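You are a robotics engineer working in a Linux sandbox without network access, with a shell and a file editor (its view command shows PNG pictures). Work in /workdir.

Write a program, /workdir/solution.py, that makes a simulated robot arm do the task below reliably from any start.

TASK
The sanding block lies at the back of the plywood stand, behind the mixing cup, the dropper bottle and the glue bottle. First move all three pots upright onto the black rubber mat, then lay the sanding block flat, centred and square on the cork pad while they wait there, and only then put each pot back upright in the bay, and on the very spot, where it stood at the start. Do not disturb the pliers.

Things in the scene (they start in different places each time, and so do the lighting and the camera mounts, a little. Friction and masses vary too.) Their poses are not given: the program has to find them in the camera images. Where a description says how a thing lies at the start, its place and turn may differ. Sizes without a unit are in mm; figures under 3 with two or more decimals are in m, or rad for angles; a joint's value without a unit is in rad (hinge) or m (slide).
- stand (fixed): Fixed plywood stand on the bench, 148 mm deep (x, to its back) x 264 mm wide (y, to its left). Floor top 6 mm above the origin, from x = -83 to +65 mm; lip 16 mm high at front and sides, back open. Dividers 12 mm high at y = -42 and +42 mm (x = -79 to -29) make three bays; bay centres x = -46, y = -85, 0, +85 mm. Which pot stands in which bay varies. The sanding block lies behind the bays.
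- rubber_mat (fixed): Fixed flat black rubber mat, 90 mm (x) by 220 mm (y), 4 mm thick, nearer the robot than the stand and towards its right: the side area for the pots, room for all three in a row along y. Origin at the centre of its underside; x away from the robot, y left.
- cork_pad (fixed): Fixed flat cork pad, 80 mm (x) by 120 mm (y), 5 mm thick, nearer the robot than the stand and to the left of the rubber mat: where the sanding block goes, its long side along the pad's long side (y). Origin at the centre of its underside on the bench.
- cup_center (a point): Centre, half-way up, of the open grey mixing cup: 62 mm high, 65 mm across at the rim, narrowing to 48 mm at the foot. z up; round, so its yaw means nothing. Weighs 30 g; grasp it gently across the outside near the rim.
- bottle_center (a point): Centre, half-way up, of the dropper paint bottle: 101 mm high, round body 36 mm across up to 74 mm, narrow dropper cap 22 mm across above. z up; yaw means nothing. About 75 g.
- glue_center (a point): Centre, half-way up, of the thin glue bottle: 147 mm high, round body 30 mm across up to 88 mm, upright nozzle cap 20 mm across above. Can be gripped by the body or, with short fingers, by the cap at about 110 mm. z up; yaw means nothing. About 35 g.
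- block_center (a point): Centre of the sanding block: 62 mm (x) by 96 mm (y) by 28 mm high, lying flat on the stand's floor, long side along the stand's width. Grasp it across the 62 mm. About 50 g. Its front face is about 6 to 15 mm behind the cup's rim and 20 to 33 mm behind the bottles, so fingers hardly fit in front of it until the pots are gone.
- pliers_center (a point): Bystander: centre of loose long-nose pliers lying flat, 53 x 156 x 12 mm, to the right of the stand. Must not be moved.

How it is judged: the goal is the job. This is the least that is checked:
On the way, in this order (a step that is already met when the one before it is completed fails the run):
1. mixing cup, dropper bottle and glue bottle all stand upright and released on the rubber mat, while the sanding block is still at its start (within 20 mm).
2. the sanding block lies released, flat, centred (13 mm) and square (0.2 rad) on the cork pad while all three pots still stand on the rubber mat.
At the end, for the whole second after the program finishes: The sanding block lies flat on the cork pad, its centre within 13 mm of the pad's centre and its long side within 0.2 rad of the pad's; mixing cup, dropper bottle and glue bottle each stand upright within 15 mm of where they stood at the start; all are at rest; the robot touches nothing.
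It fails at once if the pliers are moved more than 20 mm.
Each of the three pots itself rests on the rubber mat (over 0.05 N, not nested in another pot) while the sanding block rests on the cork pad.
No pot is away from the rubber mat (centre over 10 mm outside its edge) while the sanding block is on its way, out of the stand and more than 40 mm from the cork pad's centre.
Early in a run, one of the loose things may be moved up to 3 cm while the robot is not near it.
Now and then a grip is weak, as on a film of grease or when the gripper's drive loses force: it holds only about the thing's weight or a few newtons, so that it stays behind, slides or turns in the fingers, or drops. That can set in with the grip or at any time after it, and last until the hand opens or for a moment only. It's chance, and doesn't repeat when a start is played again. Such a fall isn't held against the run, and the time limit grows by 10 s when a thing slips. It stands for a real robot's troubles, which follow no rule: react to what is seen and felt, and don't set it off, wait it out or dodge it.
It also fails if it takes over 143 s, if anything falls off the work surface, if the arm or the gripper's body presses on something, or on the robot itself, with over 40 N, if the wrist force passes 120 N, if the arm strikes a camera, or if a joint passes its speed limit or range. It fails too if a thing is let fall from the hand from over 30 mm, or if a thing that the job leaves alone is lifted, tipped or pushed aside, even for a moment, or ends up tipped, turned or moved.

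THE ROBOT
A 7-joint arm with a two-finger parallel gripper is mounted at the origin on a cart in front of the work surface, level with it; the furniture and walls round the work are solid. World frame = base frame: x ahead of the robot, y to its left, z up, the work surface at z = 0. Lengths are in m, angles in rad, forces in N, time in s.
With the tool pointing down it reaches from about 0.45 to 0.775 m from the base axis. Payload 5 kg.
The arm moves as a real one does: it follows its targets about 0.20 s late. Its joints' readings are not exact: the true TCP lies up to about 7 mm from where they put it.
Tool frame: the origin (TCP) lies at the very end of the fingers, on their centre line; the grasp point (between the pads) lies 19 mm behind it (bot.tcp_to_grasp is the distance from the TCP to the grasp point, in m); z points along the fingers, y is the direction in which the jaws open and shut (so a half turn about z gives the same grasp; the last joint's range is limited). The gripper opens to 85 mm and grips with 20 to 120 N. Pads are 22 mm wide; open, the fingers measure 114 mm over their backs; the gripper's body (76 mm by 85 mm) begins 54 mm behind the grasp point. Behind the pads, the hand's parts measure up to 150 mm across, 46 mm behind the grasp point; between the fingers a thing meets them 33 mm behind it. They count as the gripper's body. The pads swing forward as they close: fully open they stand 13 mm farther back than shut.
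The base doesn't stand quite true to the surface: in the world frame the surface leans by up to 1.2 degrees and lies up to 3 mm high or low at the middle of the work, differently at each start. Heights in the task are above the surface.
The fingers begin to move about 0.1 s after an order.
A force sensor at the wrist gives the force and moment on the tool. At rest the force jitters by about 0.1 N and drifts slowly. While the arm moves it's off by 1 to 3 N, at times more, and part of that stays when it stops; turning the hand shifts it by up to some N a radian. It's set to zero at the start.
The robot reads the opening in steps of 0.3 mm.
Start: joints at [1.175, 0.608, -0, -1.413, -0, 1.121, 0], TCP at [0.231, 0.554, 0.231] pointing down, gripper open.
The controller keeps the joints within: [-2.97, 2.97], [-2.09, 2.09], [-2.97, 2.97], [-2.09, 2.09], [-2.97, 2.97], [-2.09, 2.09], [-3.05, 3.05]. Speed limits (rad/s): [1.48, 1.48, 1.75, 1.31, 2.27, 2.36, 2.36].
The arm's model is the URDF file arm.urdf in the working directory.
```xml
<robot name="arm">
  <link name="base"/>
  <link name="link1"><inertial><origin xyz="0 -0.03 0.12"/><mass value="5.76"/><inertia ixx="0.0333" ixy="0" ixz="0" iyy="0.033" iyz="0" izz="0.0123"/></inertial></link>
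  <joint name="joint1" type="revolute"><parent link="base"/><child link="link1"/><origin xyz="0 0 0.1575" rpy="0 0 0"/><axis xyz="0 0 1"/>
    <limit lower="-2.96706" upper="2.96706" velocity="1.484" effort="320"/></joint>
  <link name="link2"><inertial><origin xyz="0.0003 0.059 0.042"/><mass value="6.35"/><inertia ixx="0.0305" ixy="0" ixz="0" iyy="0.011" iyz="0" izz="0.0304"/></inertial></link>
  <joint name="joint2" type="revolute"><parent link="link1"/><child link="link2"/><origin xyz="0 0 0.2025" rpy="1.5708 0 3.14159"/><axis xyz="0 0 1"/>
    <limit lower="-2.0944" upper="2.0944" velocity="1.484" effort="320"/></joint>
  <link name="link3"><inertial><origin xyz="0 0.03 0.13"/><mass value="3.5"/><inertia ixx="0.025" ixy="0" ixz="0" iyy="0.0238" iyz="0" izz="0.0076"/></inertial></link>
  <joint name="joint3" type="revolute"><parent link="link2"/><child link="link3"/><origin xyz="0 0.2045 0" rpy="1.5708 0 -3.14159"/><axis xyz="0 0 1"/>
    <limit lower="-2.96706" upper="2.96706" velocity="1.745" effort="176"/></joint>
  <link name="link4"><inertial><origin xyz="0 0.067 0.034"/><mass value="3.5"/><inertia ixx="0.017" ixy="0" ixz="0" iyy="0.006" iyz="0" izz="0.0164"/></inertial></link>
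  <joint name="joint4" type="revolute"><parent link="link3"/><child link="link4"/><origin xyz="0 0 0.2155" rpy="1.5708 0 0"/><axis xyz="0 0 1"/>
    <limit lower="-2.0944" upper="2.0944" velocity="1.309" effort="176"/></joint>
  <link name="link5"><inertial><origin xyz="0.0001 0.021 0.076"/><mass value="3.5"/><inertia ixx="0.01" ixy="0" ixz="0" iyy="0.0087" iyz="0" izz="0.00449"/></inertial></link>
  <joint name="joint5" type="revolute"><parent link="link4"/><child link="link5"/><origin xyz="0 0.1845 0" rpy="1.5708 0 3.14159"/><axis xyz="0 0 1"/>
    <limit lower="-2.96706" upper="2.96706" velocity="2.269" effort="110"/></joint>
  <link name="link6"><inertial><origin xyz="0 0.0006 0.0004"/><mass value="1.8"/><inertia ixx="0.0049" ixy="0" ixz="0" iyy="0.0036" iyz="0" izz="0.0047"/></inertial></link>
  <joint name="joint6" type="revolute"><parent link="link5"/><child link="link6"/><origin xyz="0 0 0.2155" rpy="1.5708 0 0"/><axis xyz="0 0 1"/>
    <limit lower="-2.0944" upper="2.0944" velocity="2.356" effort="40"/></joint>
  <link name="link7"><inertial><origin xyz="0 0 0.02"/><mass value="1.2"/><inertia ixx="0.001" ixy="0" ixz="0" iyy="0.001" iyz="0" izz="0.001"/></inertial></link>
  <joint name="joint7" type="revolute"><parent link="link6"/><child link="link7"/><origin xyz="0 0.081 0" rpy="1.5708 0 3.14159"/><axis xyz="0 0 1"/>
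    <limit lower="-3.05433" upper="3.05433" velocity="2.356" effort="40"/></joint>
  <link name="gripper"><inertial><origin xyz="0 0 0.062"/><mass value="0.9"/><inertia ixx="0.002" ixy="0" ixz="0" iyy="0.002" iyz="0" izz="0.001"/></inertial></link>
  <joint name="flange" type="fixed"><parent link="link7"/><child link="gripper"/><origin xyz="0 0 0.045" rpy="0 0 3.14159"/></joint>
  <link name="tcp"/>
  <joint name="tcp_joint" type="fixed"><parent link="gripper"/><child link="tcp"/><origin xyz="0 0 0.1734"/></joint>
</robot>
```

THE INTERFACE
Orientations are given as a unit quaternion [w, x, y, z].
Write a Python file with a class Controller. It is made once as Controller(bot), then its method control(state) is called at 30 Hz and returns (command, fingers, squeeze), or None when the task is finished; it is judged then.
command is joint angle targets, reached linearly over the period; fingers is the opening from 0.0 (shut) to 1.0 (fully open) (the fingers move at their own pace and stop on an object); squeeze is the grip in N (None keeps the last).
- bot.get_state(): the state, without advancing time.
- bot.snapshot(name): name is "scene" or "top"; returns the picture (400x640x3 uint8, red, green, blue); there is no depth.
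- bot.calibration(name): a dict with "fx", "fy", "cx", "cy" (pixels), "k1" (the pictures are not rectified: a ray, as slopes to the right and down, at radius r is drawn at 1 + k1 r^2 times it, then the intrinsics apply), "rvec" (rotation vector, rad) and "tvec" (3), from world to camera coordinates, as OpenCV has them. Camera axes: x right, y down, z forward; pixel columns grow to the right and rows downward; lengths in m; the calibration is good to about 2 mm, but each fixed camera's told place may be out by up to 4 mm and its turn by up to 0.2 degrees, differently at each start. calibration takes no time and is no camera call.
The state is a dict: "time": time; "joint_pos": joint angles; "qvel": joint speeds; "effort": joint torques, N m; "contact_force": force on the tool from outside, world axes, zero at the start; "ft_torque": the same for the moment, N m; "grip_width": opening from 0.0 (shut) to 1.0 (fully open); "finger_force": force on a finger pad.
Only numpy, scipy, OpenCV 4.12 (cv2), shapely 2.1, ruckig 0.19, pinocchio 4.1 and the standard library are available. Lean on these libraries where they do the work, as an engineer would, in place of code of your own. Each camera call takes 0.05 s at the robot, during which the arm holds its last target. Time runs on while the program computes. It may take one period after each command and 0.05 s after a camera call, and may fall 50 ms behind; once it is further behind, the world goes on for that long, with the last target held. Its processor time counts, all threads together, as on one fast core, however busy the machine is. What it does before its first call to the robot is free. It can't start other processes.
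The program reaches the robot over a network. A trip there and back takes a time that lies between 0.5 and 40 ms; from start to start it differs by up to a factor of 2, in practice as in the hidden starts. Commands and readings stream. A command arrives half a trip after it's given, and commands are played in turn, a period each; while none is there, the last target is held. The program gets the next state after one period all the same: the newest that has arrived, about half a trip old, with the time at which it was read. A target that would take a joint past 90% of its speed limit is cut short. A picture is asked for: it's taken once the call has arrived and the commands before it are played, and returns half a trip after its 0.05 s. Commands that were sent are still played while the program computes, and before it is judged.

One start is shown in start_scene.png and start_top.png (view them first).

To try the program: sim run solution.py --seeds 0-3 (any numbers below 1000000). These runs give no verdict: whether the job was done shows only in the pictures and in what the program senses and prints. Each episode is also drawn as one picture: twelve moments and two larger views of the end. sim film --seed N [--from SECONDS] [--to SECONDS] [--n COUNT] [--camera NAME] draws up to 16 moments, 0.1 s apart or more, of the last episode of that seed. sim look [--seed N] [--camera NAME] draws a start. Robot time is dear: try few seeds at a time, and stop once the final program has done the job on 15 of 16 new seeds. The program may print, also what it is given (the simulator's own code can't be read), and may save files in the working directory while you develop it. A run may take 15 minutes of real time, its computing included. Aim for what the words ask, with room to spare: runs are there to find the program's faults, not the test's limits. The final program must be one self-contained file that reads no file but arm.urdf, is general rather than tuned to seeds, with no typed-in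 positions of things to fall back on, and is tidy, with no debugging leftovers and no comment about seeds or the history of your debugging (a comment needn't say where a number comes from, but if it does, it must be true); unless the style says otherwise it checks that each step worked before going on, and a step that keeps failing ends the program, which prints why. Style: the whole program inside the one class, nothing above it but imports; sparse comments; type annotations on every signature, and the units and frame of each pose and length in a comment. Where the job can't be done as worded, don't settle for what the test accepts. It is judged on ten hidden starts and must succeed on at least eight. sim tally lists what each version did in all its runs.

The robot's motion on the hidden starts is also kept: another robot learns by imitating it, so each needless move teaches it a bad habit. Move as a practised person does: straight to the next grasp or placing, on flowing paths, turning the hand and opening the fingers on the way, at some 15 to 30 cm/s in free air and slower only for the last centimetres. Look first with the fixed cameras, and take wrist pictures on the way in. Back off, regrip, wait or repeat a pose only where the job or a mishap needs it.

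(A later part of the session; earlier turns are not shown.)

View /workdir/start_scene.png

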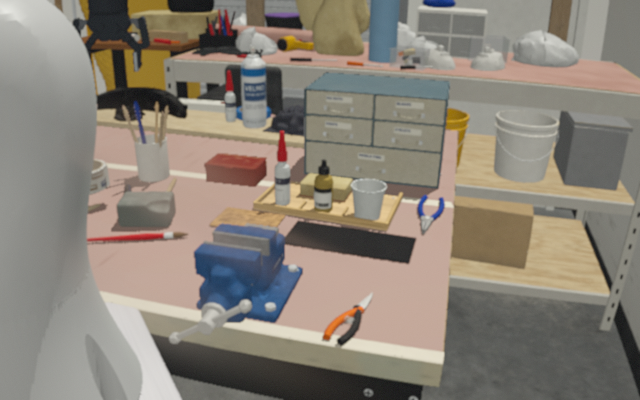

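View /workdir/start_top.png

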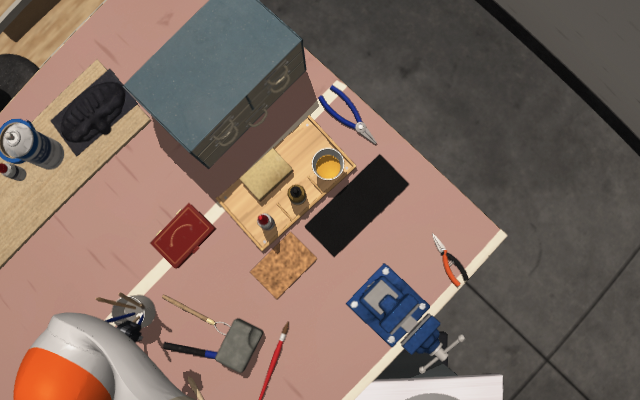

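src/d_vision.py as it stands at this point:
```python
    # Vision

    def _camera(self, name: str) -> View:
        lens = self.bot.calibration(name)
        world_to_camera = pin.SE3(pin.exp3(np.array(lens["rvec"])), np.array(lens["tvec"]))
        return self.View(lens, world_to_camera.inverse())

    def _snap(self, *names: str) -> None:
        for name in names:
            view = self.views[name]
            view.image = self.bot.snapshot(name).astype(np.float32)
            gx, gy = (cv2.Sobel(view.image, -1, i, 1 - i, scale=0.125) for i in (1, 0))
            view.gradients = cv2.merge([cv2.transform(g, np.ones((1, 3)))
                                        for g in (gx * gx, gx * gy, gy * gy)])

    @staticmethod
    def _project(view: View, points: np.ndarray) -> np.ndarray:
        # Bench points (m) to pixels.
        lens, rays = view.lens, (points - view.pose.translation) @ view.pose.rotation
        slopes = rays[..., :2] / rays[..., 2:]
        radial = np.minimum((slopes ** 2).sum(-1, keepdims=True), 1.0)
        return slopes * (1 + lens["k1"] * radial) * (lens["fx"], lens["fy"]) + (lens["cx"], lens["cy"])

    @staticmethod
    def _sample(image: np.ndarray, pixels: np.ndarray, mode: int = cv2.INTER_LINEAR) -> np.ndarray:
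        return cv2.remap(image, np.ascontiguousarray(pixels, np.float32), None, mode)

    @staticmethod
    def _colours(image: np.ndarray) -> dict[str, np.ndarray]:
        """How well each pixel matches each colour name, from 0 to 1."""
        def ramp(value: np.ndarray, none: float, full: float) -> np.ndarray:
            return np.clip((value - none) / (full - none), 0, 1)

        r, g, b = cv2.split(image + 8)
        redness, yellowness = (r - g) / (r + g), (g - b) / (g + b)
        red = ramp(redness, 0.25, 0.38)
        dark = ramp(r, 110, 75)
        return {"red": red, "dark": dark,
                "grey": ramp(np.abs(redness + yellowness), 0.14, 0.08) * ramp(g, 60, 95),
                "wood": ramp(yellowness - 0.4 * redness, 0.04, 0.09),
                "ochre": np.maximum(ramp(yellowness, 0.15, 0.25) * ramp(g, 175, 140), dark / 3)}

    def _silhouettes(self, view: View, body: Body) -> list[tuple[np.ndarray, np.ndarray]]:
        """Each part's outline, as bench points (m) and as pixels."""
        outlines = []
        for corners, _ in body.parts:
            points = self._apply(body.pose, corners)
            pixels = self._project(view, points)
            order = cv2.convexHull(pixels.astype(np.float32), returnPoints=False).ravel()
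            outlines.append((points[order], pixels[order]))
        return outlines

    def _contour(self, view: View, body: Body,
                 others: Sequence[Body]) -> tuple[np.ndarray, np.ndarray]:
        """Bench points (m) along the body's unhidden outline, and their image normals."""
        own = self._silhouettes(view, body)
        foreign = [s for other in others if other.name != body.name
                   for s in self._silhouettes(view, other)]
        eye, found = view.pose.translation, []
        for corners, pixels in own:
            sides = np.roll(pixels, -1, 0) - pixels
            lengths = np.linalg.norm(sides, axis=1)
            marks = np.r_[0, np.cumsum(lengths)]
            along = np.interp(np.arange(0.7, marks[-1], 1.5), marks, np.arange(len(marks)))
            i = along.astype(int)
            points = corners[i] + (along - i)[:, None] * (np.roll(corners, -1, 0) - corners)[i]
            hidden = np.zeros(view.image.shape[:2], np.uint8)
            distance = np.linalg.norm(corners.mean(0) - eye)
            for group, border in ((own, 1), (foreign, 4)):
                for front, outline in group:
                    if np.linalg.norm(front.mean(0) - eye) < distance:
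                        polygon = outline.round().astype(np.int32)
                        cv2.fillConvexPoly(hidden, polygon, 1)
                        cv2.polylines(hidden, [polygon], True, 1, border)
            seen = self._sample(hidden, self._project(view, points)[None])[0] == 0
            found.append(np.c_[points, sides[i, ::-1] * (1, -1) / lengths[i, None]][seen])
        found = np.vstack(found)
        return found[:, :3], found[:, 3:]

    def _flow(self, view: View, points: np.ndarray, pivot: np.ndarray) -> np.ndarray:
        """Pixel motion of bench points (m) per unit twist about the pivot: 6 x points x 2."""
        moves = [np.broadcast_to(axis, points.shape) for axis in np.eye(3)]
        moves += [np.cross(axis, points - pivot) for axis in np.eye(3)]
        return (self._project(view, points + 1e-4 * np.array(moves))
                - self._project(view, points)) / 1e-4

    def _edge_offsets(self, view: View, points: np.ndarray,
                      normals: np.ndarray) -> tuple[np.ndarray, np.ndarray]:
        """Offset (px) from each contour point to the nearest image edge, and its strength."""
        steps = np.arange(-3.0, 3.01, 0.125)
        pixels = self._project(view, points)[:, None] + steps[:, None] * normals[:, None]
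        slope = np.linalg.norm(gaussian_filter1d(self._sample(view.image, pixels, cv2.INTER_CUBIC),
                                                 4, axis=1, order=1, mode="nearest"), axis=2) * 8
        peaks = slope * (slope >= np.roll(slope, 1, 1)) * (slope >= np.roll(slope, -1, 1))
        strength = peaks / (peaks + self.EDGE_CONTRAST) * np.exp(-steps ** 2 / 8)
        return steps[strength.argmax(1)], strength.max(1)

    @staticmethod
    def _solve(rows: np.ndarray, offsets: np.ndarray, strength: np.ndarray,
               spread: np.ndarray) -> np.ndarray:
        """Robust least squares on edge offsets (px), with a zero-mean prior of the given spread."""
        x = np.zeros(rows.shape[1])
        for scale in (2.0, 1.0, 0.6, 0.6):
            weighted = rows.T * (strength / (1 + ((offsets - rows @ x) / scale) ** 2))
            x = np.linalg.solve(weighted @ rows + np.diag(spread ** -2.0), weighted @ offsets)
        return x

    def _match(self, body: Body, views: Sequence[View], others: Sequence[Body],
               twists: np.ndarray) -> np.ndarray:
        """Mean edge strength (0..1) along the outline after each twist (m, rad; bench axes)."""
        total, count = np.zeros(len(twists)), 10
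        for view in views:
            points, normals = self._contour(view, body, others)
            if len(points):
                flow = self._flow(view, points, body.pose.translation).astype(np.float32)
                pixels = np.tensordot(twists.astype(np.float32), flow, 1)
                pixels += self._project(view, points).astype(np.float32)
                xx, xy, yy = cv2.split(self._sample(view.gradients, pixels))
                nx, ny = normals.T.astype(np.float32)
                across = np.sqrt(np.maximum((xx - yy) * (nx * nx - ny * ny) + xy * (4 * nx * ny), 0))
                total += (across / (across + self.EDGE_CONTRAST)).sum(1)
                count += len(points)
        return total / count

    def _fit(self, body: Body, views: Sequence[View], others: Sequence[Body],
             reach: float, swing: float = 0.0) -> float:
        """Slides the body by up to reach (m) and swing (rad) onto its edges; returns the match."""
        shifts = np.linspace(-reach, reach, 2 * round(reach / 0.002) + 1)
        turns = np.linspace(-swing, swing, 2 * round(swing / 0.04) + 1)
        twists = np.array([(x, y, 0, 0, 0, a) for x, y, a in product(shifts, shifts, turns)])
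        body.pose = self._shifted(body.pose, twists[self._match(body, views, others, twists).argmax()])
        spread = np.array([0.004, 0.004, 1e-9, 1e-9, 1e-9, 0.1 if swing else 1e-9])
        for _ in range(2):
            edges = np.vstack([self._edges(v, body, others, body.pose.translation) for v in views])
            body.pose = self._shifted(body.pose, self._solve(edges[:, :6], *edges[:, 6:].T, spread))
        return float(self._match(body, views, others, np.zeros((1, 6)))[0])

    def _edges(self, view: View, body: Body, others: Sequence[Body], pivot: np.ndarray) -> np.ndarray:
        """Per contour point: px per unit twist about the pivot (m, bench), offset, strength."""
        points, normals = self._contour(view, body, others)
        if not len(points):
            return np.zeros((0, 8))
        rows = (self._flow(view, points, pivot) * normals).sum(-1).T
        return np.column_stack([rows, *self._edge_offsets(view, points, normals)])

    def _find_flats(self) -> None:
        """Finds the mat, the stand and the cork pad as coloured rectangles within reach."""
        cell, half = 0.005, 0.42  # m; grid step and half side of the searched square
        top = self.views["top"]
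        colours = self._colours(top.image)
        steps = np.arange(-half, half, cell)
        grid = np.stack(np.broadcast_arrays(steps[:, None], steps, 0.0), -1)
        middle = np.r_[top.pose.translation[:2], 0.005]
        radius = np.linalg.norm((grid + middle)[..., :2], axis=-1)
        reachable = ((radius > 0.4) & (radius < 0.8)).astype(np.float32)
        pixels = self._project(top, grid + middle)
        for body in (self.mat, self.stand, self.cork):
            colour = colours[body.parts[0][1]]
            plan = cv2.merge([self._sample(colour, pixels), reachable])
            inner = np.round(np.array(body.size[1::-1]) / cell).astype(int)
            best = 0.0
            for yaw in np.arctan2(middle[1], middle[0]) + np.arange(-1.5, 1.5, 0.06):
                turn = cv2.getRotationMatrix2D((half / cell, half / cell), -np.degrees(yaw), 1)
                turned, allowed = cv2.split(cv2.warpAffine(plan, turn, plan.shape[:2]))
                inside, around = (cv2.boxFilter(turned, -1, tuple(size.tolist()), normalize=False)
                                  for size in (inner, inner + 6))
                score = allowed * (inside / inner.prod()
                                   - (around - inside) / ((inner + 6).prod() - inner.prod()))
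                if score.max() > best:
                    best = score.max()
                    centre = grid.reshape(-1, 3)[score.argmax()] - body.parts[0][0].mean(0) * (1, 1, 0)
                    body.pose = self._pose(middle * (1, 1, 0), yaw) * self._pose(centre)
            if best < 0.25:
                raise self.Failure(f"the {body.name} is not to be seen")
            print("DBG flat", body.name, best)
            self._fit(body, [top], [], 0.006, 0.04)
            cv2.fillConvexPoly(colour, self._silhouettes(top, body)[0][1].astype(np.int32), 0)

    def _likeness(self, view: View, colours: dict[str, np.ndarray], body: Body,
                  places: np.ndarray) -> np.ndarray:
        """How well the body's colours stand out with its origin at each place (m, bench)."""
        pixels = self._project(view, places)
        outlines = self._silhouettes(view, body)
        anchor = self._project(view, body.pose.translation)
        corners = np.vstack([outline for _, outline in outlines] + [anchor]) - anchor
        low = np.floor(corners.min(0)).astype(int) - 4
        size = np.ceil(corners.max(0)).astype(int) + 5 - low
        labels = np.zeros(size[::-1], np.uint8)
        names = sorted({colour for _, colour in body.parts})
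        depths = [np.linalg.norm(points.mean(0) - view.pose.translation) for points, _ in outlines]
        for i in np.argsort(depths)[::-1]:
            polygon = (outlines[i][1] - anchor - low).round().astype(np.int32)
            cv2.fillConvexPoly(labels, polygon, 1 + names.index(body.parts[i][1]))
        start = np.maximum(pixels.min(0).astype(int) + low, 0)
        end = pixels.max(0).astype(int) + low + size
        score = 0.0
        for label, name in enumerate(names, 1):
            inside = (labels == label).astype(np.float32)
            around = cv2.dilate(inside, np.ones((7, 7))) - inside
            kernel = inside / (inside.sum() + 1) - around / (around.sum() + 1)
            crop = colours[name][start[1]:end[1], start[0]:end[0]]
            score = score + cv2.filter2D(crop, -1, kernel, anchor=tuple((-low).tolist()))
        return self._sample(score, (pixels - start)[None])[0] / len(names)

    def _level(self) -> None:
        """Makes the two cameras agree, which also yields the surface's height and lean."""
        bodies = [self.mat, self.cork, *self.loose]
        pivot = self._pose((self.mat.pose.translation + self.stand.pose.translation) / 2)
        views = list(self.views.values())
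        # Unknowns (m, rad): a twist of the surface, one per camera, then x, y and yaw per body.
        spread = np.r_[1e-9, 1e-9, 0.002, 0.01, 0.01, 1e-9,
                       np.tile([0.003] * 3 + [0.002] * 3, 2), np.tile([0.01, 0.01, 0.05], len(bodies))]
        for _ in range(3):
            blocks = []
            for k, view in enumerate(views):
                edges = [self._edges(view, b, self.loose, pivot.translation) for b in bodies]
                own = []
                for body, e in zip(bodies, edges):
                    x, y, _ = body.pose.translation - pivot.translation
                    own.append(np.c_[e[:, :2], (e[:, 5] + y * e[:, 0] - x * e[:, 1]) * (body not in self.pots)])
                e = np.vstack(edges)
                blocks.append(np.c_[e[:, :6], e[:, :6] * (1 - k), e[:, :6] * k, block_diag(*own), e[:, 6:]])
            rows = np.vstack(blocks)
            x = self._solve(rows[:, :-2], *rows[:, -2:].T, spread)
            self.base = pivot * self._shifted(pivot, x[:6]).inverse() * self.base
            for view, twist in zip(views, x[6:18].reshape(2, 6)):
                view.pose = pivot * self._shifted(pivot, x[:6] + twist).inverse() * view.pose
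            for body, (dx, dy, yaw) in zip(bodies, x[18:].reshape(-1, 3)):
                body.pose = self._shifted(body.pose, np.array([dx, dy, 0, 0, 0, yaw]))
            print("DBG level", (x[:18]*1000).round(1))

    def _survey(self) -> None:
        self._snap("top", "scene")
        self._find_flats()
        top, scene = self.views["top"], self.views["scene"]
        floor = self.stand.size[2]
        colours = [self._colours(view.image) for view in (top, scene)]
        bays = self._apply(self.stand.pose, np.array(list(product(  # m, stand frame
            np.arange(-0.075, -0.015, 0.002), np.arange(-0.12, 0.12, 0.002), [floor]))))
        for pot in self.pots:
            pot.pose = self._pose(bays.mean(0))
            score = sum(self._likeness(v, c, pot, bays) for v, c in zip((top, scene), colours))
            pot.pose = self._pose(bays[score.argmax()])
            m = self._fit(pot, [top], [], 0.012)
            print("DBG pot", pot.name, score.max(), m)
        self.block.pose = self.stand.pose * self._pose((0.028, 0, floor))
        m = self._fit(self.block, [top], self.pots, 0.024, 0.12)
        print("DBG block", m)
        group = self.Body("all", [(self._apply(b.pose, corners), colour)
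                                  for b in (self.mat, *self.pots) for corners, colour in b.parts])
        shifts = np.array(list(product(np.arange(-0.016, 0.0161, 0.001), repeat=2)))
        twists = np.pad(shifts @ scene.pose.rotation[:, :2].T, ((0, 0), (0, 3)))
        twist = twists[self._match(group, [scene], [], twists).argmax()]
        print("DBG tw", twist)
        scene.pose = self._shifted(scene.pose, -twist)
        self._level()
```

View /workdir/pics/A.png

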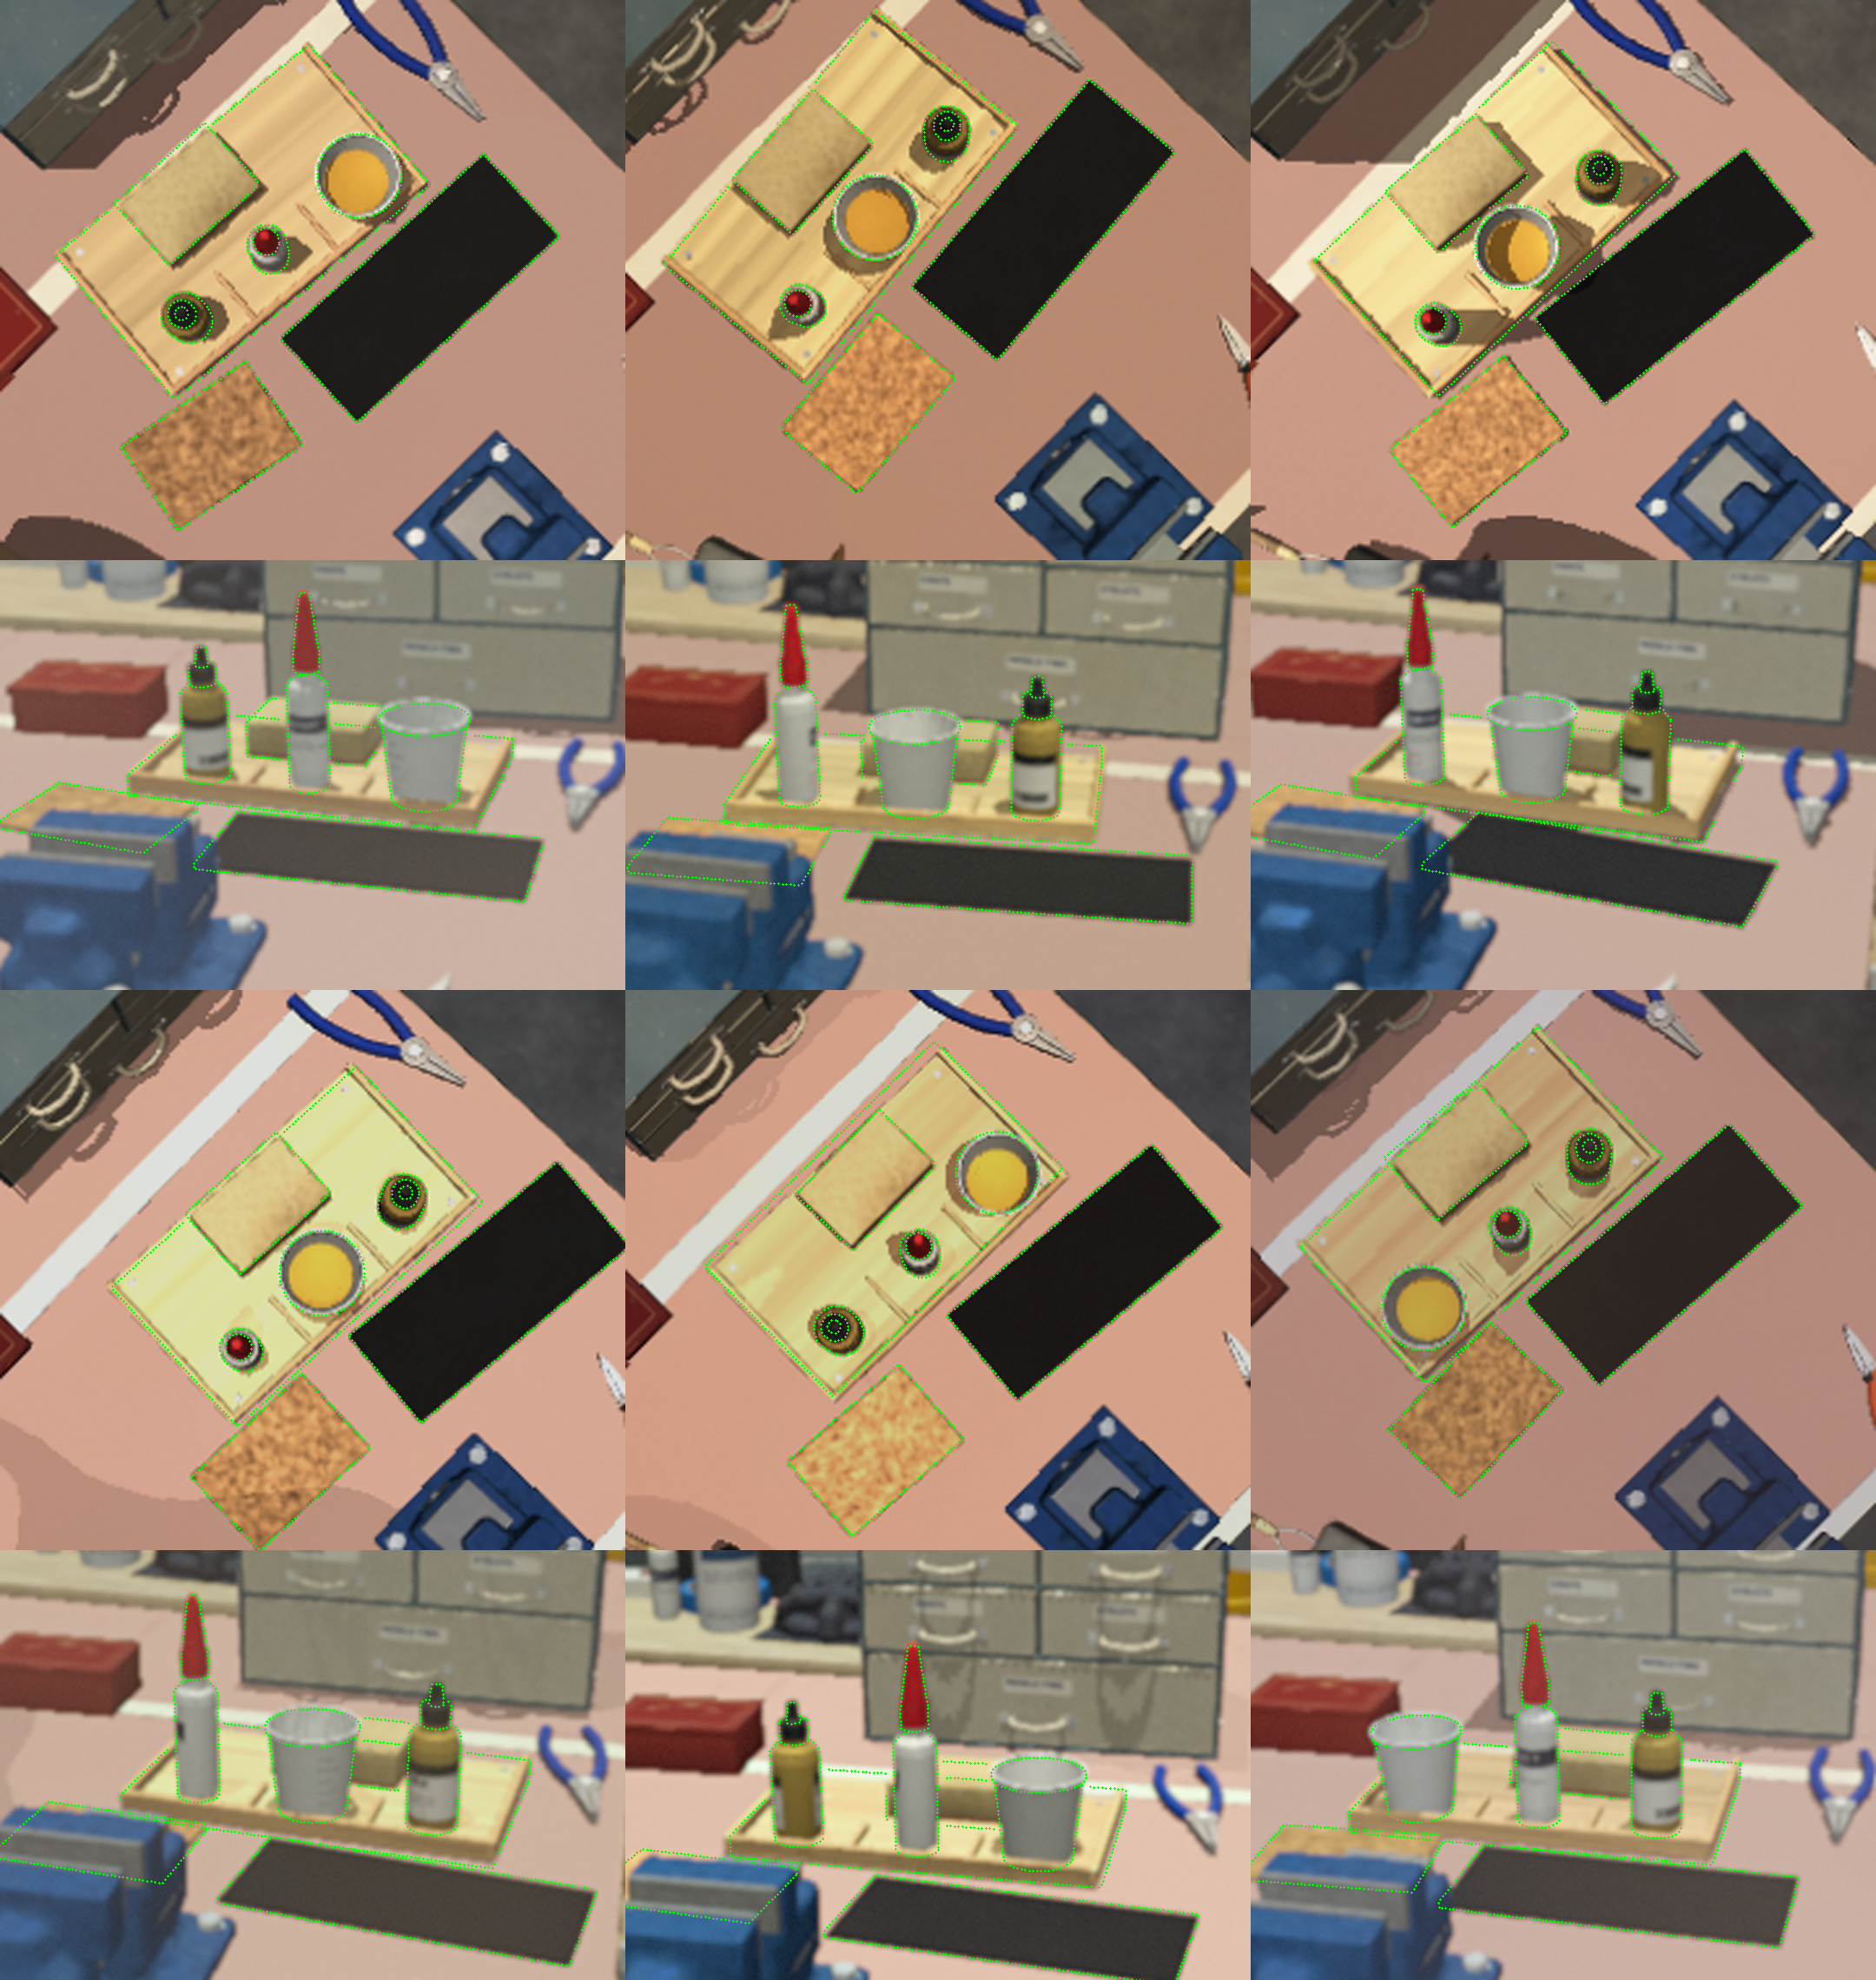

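```bash
cd /workdir; cat > src/b_init.py <<'E'
    PERIOD = 1 / 30  # s
    STROKE = 0.085  # m, full opening
    SPEED = 0.28  # m/s, of the TCP in free air
    ACCELERATION = 0.9  # m/s^2
    CREEP = 0.02  # m/s, when about to touch
    SQUEEZE = 20.0  # N
    EDGE_CONTRAST = 12.0  # grey levels per pixel that count as half an edge

    def __init__(self, bot: object) -> None:
        cv2.setNumThreads(1)
        self.bot = bot
        self.model = pin.buildModelFromUrdf("arm.urdf")
        self.data = self.model.createData()
        self.tcp_frame = self.model.getFrameId("tcp")
        self._build_bodies()
        self.views = {name: self._camera(name) for name in ("top", "scene")}
        self.base = pin.SE3.Identity()  # m, the robot's base in the bench frame
        self.tcp_error = np.zeros(3)  # m, bench axes: true TCP less the joints' TCP
        self.tcp_covariance = np.eye(3) * 0.004 ** 2  # m^2, of that estimate
        self.state: dict = {}
        self.joints = np.zeros(7)  # rad, the last target
        self.opening = self.STROKE  # m, as ordered
        self.squeeze = self.SQUEEZE
        self.script = self._job()

    def control(self, state: dict) -> Command | None:
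        self.state = state
        try:
            next(self.script)
        except StopIteration:
            return None
        except self.Failure as failure:
            print(f"Stopped: {failure}")
            return None
        return self.joints.copy(), self.opening / self.STROKE, self.squeeze

E
cat > src/e_motion.py <<'E'
    # Motion

    def _tcp(self, joints: np.ndarray | None = None) -> pin.SE3:
        """The TCP's pose (m, bench) at the given joint angles, or else at the measured ones."""
        joints = np.array(self.state["joint_pos"] if joints is None else joints)
        pin.framesForwardKinematics(self.model, self.data, joints)
        return self._pose(self.tcp_error) * self.base * self.data.oMf[self.tcp_frame]

    def _inverse(self, goal: pin.SE3, joints: np.ndarray) -> np.ndarray | None:
        """Joint angles near the given ones for a TCP pose (m, bench), with the elbow kept up."""
        joints = joints.copy()
        for step in range(30):
            error = pin.log6(self._tcp(joints).actInv(goal)).vector
            if step and np.linalg.norm(error) < 5e-5:
                return joints if (np.abs(joints) < self.model.upperPositionLimit - 0.04).all() else None
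            jacobian = pin.computeFrameJacobian(self.model, self.data, joints, self.tcp_frame)
            pull = -0.05 * joints * np.eye(7)[2] * (step == 0)
            change = pull + jacobian.T @ np.linalg.solve(jacobian @ jacobian.T + 1e-5 * np.eye(6),
                                                         error - jacobian @ pull)
            joints += change / max(1.0, np.abs(change).max() / 0.4)
        return None

    def _gap(self) -> float:
        # m, between the pads
        return float(np.clip(self.state["grip_width"], 0, 1) * self.STROKE)

    @staticmethod
    def _setback(gap: float) -> float:
        """How far (m) the fingertips stand behind the TCP at an opening (m)."""
        return 0.0568 - float(np.sqrt(0.057 ** 2 - (gap / 2 - 0.0055) ** 2))

    def _underside(self, gap: float) -> np.ndarray:
        """Points (m, tool frame) on the hand's leading faces at an opening (m)."""
        half, tip = gap / 2, -self._setback(gap)
        faces = [(0.011, half, half + 0.009, tip), (0.012, half, half + 0.015, tip - 0.02),
                 (0.014, half, half + 0.022, tip - 0.038), (0.015, 0.0, half + 0.033, -0.052),
                 (0.038, 0.0, 0.043, -0.073), (0.02, 0.043, 0.07, -0.073)]
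        return np.array([(x, side * y, z) for width, near, far, z in faces for side in (-1, 1)
                         for x in np.linspace(-width, width, 2 + int(width / 0.01))
                         for y in np.linspace(near, far, 2 + int((far - near) / 0.02))])

    def _terrain(self, without: Body | None, margin: float) -> Callable[[np.ndarray], np.ndarray]:
        """A function giving the height (m) of what lies within margin (m) of bench points."""
        cell, count = 0.002, 400
        corner = self.stand.pose.translation[:2] - cell * count / 2
        box = self._box  # m, stand frame: floor, front lip, side lips, dividers
        stand = [box(0.148, 0.264, 0, 0.006, -0.009), box(0.004, 0.264, 0, 0.016, -0.081)]
        for side in (-1, 1):
            stand += [box(0.148, 0.004, 0, 0.016, -0.009, side * 0.13),
                      box(0.05, 0.004, 0, 0.018, -0.054, side * 0.042)]
        solids = [self._apply(self.stand.pose, corners) for corners in stand]
        solids += [self._apply(b.pose, corners) for b in (self.mat, self.cork, *self.loose)
                   if b is not without for corners, _ in b.parts]
        heights = np.zeros((count, count), np.float32)
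        for points in sorted(solids, key=lambda p: p[:, 2].max()):
            cells = ((points[:, :2] - corner) / cell).round().astype(np.int32)
            cv2.fillConvexPoly(heights, cv2.convexHull(cells), points[:, 2].max())
        width = 2 * round(margin / cell) + 1
        heights = cv2.dilate(heights, cv2.getStructuringElement(cv2.MORPH_ELLIPSE, (width, width)))

        def height(points: np.ndarray) -> np.ndarray:
            cells = np.clip(((points[..., :2] - corner) / cell).round().astype(int), 0, count - 1)
            return heights[cells[..., 1], cells[..., 0]]
        return height

    def _arch(self, goal: pin.SE3, opening: float, load: Body | None = None) -> list[pin.SE3]:
        """TCP poses (m, bench) along the shortest clear arch to the goal; opening in m."""
        start = self._tcp(self.joints)
        u = np.linspace(0, 1, 81)
        basis = np.array([c * u ** i * (1 - u) ** (5 - i) for i, c in enumerate((1, 5, 10, 10, 5, 1))])
        share = basis[3:].sum(0)
        twist = np.r_[goal.translation - start.translation, pin.log3(goal.rotation @ start.rotation.T)]
        poses = [self._shifted(start, s * twist) for s in share]
        leaving, arriving = self._underside(self._gap()), self._underside(opening)
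        if load:
            held = [self._apply(start.actInv(load.pose), corners) for corners, _ in load.parts]
            leaving = arriving = np.vstack([leaving, *held])
        height = self._terrain(load, 0.006)
        need = np.full(len(u), -1.0)  # m, rise above the straight line
        for points, stretch in ((leaving, u < 0.75), (arriving, u > 0.3)):
            placed = np.array([self._apply(pose, points) for pose in poses])
            need[stretch] = np.maximum(need, (height(placed) - placed[..., 2]).max(1))[stretch]
        span = np.linalg.norm(twist[:2]) + 0.1 * np.linalg.norm(twist[3:])
        from_end = span * np.minimum(share, 1 - share)
        need = np.minimum(need + np.minimum(from_end, 0.012), 10 * from_end - 1e-6)
        rises = np.array(list(product(np.arange(0.015, 0.25, 0.005), repeat=2)))
        z0, z1 = start.translation[2], goal.translation[2]
        line = z0 + share * (z1 - z0)
        curves = rises @ np.array([0.7 * basis[1] + basis[2], 0.7 * basis[4] + basis[3]])
        cost = np.hypot(np.diff(line + curves), span * np.diff(share)).sum(1)
        cost += 100 * np.maximum(need - curves, 0).max(1)
        return [self._pose((0, 0, rise)) * pose for rise, pose in zip(curves[cost.argmin()], poses)]

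    def _timed(self, path: list[pin.SE3], creep: float) -> list[pin.SE3]:
        """One TCP pose (m, bench) per period along the path, its last `creep` m taken slowly."""
        moves = np.array([np.r_[b.translation - a.translation, 0.2 * pin.log3(b.rotation @ a.rotation.T)]
                          for a, b in zip(path, path[1:])])
        steps = np.linalg.norm(moves, axis=1) + 1e-9
        marks = np.r_[0, np.cumsum(steps)]
        bend = np.linalg.norm(np.diff(moves / steps[:, None], axis=0), axis=1) / steps[1:]
        s = np.linspace(0, marks[-1], 300)
        limit = np.minimum(self.CREEP + 7 * np.maximum(s[::-1] - creep, 0), self.SPEED) ** 2
        limit = np.minimum(limit, self.ACCELERATION / np.interp(s, marks, np.r_[0, bend, 0] + 1e-6))
        limit[[0, -1]] = 0
        speed = np.sqrt((limit + 2 * self.ACCELERATION * np.abs(s - s[:, None])).min(1))
        times = np.r_[0, np.cumsum(2 * np.diff(s) / (speed[1:] + speed[:-1]))]
        ticks = np.arange(0, times[-1] + 2 * self.PERIOD, self.PERIOD)
        travelled = gaussian_filter1d(np.interp(ticks, times, s), 1.2, mode="nearest")
        places = np.interp(travelled, marks, np.arange(len(path))).clip(0, len(path) - 1 - 1e-9)
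        return [pin.SE3.Interpolate(path[int(p)], path[int(p) + 1], p % 1) for p in places[:-1]] + path[-1:]

    def _aim(self, pose: pin.SE3) -> None:
        # The TCP's next target (m, bench).
        joints = self._inverse(pose, self.joints)
        if joints is None:
            raise self.Failure("the path leaves the arm's reach")
        self.joints = joints

E
cat > src/f_tmp.py <<'E'
    def _go(self,path,opening=None,creep=0.0):
        P=self._timed(path,creep)
        for i,p in enumerate(P):
            self._aim(p)
            if opening and i>0.4*len(P): self.opening=opening
            yield
    def _grasp(self,pose,b,yaw):
        return self._pose(pose.translation+(0,0,b.grip_height),yaw+np.pi/2)*pin.SE3(np.diag([-1.,1,-1]),np.zeros(3))
    def _job(self):
        self.joints=np.array(self.state['joint_pos']); self._survey()
        print(self._tcp())
        Y=lambda b: pin.rpy.matrixToRpy(b.pose.rotation)[2]
        yaw=Y(self.stand)
        pots=sorted(self.pots,key=lambda p:self.stand.pose.actInv(p.pose).translation[1])
        jobs=[(p,self.mat.pose*self._pose((0,y,.004))) for p,y in zip(pots,(-.074,0,.074))]+[(self.block,self.cork.pose*self._pose((0,0,.005)))]+[(p,p.pose.copy()) for p in pots[::-1]]
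        first=True
        for b,goal in jobs:
            op=min(.085,b.grip_width+.032)
            g=self._grasp(b.pose,b,Y(b) if b is self.block else yaw)
            if first:
                h=self._pose((0,0,b.size[2]-b.grip_height+.015))*g
                yield from self._go(self._arch(h,op),op)
                for _ in range(8): yield
                self._snap('scene','top'); yield
                yield from self._go([h,g]); first=False
            else: yield from self._go(self._arch(g,op),op)
            for _ in range(8): yield
            self._snap('scene','top'); yield
            self.opening=0
            for _ in range(20): yield
            self._snap('scene','top'); yield
            print(b.name,self._gap(),self.state['finger_force'])
            g=self._grasp(goal,b,Y(self.cork) if b is self.block else yaw)
            yield from self._go(self._arch(g,op,b)+[self._pose((0,0,-.002))*g],None,.005)
            for _ in range(10): yield
            self._snap('scene','top'); yield
            print('   ',self._gap(),self.state['contact_force'])
            self.opening=op; b.pose=goal
            for _ in range(15): yield
            self._snap('scene','top'); yield
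        yield from self._go([g,self._pose((0,0,.08))*g])
E
cat > src/z_log.py <<'E'

import pickle as _pk, copy as _cp, os as _os
_Base=Controller
class Controller(_Base):
    def __init__(s,bot):
        s.L=[];s.S=[]; super().__init__(bot)
        s.tag='%05d'%(int(abs(bot.calibration('top')['tvec'][0])*1e7)%100000); print('tag',s.tag)
    def _snap(s,*n):
        super()._snap(*n)
        s.S.append(dict(state=s.state,img={k:s.views[k].image.astype('uint8') for k in n},cam={k:(v.lens,v.pose.homogeneous) for k,v in s.views.items()},base=s.base.homogeneous,err=s.tcp_error.copy(),poses={b.name:b.pose.homogeneous for b in [s.stand,s.mat,s.cork,*s.loose]}))
        with open(f'data/r{s.tag}.snaps','ab' if len(s.S)>1 else 'wb') as f: _pk.dump(s.S[-1],f)
    def control(s,st):
        r=super().control(st)
        s.L.append(np.r_[st['time'],s._tcp(s.joints).translation,s._tcp().translation,st['contact_force'],st['grip_width']*.085,s.opening,st['finger_force'],st['ft_torque']])
        if r is None: s._snap('top','scene')
        if r is None or len(s.L)%30==0: np.save(f'data/r{s.tag}.npy',np.array(s.L))
        return r
E
python3 - <<'E'
p='src/d_vision.py'; s=open(p).read()
s=s.replace("bodies = [self.mat, self.cork, *self.loose]\n        pivot","bodies = [self.mat, *self.loose]\n        pivot")
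s=s.replace("""        for _ in range(3):
            blocks = []""","""        total = np.zeros(len(spread))
        for _ in range(3):
            blocks = []""")
s=s.replace("x = self._solve(rows[:, :-2], *rows[:, -2:].T, spread)","x = self._solve(rows[:, :-2], rows[:, -2], 0.4 * rows[:, -1], spread, -total)\n            total += x")
s=s.replace("spread: np.ndarray) -> np.ndarray:","spread: np.ndarray, mean: np.ndarray | float = 0.0) -> np.ndarray:").replace("with a zero-mean prior of the given spread","with a Gaussian prior")
s=s.replace("np.diag(spread ** -2.0), weighted @ offsets)","np.diag(spread ** -2.0),\n                                weighted @ offsets + mean / spread ** 2)")
s=s.replace("""            print("DBG level", (x[:18]*1000).round(1))""","""        print("DBG level", (total[:18]*1000).round(1))""")
s=s.replace("def _level(self) -> None:","def _level(self, shift: np.ndarray) -> None:").replace("total = np.zeros(len(spread))","total = np.zeros(len(spread))\n        total[12:18] = shift")
s=s.replace("        self._level()\n","        self._level(twist)\n        self._fit(self.cork, [top], [], 0.008, 0.04)\n        self._fit(self.stand, [top, scene], self.loose, 0.01, 0.04)\n")
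open(p,'w').write(s)
E
cat src/{a_head,b_init,c_models,d_vision,e_motion,f_tmp,z_log}.py > dev.py; sim run dev.py --seeds 0-2
```

```text
seed 0: ran (43.04 s, 0.19 s of it while the program computed)
  peaks (forces smoothed over 0.04 s; joint_speed as a share of its limit): {'wrist_N': 59.06, 'joint_speed': 0.66}
  printed:
    tag 88811
    DBG flat rubber mat 0.9016036171326663
    DBG flat stand 0.7865152278811457
    DBG flat cork pad 0.9046341267184935
    DBG pot mixing cup 0.7736957 0.7076015961475861
    DBG pot dropper bottle 0.9494811 0.618554296947661
    DBG pot glue bottle 1.1976216 0.6542546286511777
    DBG block 0.63775634765625
    DBG tw [1.21571653e-07 1.61869860e-03 3.79207263e-03 0.00000000e+00
     0.00000000e+00 0.00000000e+00]
    DBG level [-0.   0.   0.5  2.   8.5  0.  -0.2 -1.  -1.2  0.1 -0.1  0.2  0.2  1.6
      2.3  0.   0.4 -0.2]
      R =
       0.385538    0.922653  0.00848882
       0.922691   -0.385536 -0.00200747
     0.00142055  0.00860651   -0.999962
      p = 0.229376 0.554064 0.227513
    
    mixing cup 0.06322745901639344 19.690427349996753
        0.06295374707259954 [-4.31975111 -8.60364189 31.41375814]
    glue bottle 0.01915983606557377 23.817940950393677
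        0.01915983606557377 [ 0.80559568 -6.2017845  10.64405349]
    dropper bottle 0.03503512880562061 20.036444664001465
        0.03503512880562061 [-4.18630435 -8.36834401 35.76066993]
    sanding block 0.06131147540983607 22.770375609397888
        0.06131147540983607 [ -6.0336643  -14.70338403  46.60589961]
    dropper bottle 0.03503512880562061 20.105278193950653
        0.03503512880562061 [ -9.51174015 -13.68805591  54.19929053]
    glue bottle 0.01915983606557377 22.799445390701294
        0.01915983606557377 [ -5.59785784 -10.50535112  57.75516882]
    mixing cup 0.06322745901639344 19.097240134797175
        0.06295374707259954 [-10.53046542 -14.60689919  48.80356587]
seed 1: ran (42.97 s, 0.2 s of it while the program computed)
  peaks (forces smoothed over 0.04 s; joint_speed as a share of its limit): {'wrist_N': 57.16, 'joint_speed': 0.7}
  printed:
    tag 08198
    DBG flat rubber mat 0.9237128182386828
    DBG flat stand 0.6933047828030042
    DBG flat cork pad 0.8942959896032361
    DBG pot mixing cup 0.812091 0.7100480960894234
    DBG pot dropper bottle 0.97805 0.6420012530158548
    DBG pot glue bottle 0.9546562 0.6693739457563921
    DBG block 0.6771782253099524
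    DBG tw [ 0.00568526 -0.00407266 -0.0010446   0.          0.          0.        ]
    DBG level [ 0.  -0.  -1.2 -2.3 16.  -0.  -2.6  0.8 -2.1  0.1 -0.1 -0.2  3.7 -1.1
     -0.5 -0.2  0.7  0.2]
      R =
      0.385467   0.922583  0.0159858
      0.922684  -0.385549  0.0022871
    0.00827335  0.0138682   -0.99987
      p = 0.227632 0.553069 0.228193
    
    dropper bottle 0.03503512880562061 20.0362229347229
        0.03503512880562061 [-11.07017434   0.09413179  43.7119419 ]
    mixing cup 0.06268003512880563 19.526533900934737
        0.062406323185011714 [-12.98093648   0.73721329  43.49689081]
    glue bottle 0.01915983606557377 23.904053270816803
        0.01915983606557377 [-6.40352055 -1.34733932 37.69662383]
    sanding block 0.06131147540983607 22.61460989713669
        0.06131147540983607 [-9.05607709 -5.5944654  52.53063872]
    glue bottle 0.019433548009367682 21.971618235111237
        0.019433548009367682 [-7.81546433 -2.65834336 48.70895087]
    mixing cup 0.06268003512880563 19.648426197236404
        0.06268003512880563 [-10.52338276  -4.84691799  38.67958757]
    dropper bottle 0.03503512880562061 20.630258917808533
        0.03503512880562061 [-11.98670644  -2.52352632  45.14166116]
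seed 2: ran (43.22 s, 0.19 s of it while the program computed)
  peaks (forces smoothed over 0.04 s; joint_speed as a share of its limit): {'wrist_N': 59.79, 'joint_speed': 0.63}
  printed:
    tag 39243
    DBG flat rubber mat 0.8835073551533835
    DBG flat stand 0.7621568651908986
    DBG flat cork pad 0.9070395524950995
    DBG pot mixing cup 0.76449996 0.7114228583001471
    DBG pot dropper bottle 0.87977636 0.6569539024716332
    DBG pot glue bottle 1.1048229 0.6857533810743645
    DBG block 0.6476911615442347
    DBG tw [-0.00460124  0.00207491 -0.00187706  0.          0.          0.        ]
    DBG level [-0.   0.  -0.7  8.3  4.3 -0.   2.  -1.2 -0.9  0.2 -0.1  0.1 -2.9  1.9
     -0.6  0.2  0.3 -0.2]
      R =
       0.385539    0.922682  0.00429333
       0.922672   -0.385496 -0.00836049
    -0.00605901  0.00718463   -0.999956
      p = 0.230325  0.55552 0.227811
    
    dropper bottle 0.03503512880562061 19.97871369123459
        0.03503512880562061 [-8.64643491 -2.2574066  36.54127445]
    mixing cup 0.06295374707259954 19.459237317787483
        0.06295374707259954 [-7.85334116 -0.84234342 36.68273337]
    glue bottle 0.01915983606557377 23.937655091285706
        0.01915983606557377 [-5.539785   -3.32029988 38.5162258 ]
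    sanding block 0.06131147540983607 21.49055242538452
        0.06131147540983607 [ -8.63897457 -10.33040585  55.39709663]
    glue bottle 0.01915983606557377 22.968982458114624
        0.01915983606557377 [-8.91343407 -6.42411823 58.80193037]
    mixing cup 0.06295374707259954 19.31247241096571
        0.06295374707259954 [-14.31037657 -10.14109347  52.31330793]
    dropper bottle 0.03503512880562061 20.032441020011902
        0.03503512880562061 [-13.90849412  -6.00679321  54.16335689]
seed 0 drawn, picture: /workdir/pics/film_11_0.png
seed 1 drawn, picture: /workdir/pics/film_11_1.png
seed 2 drawn, picture: /workdir/pics/film_11_2.png
3 run
```

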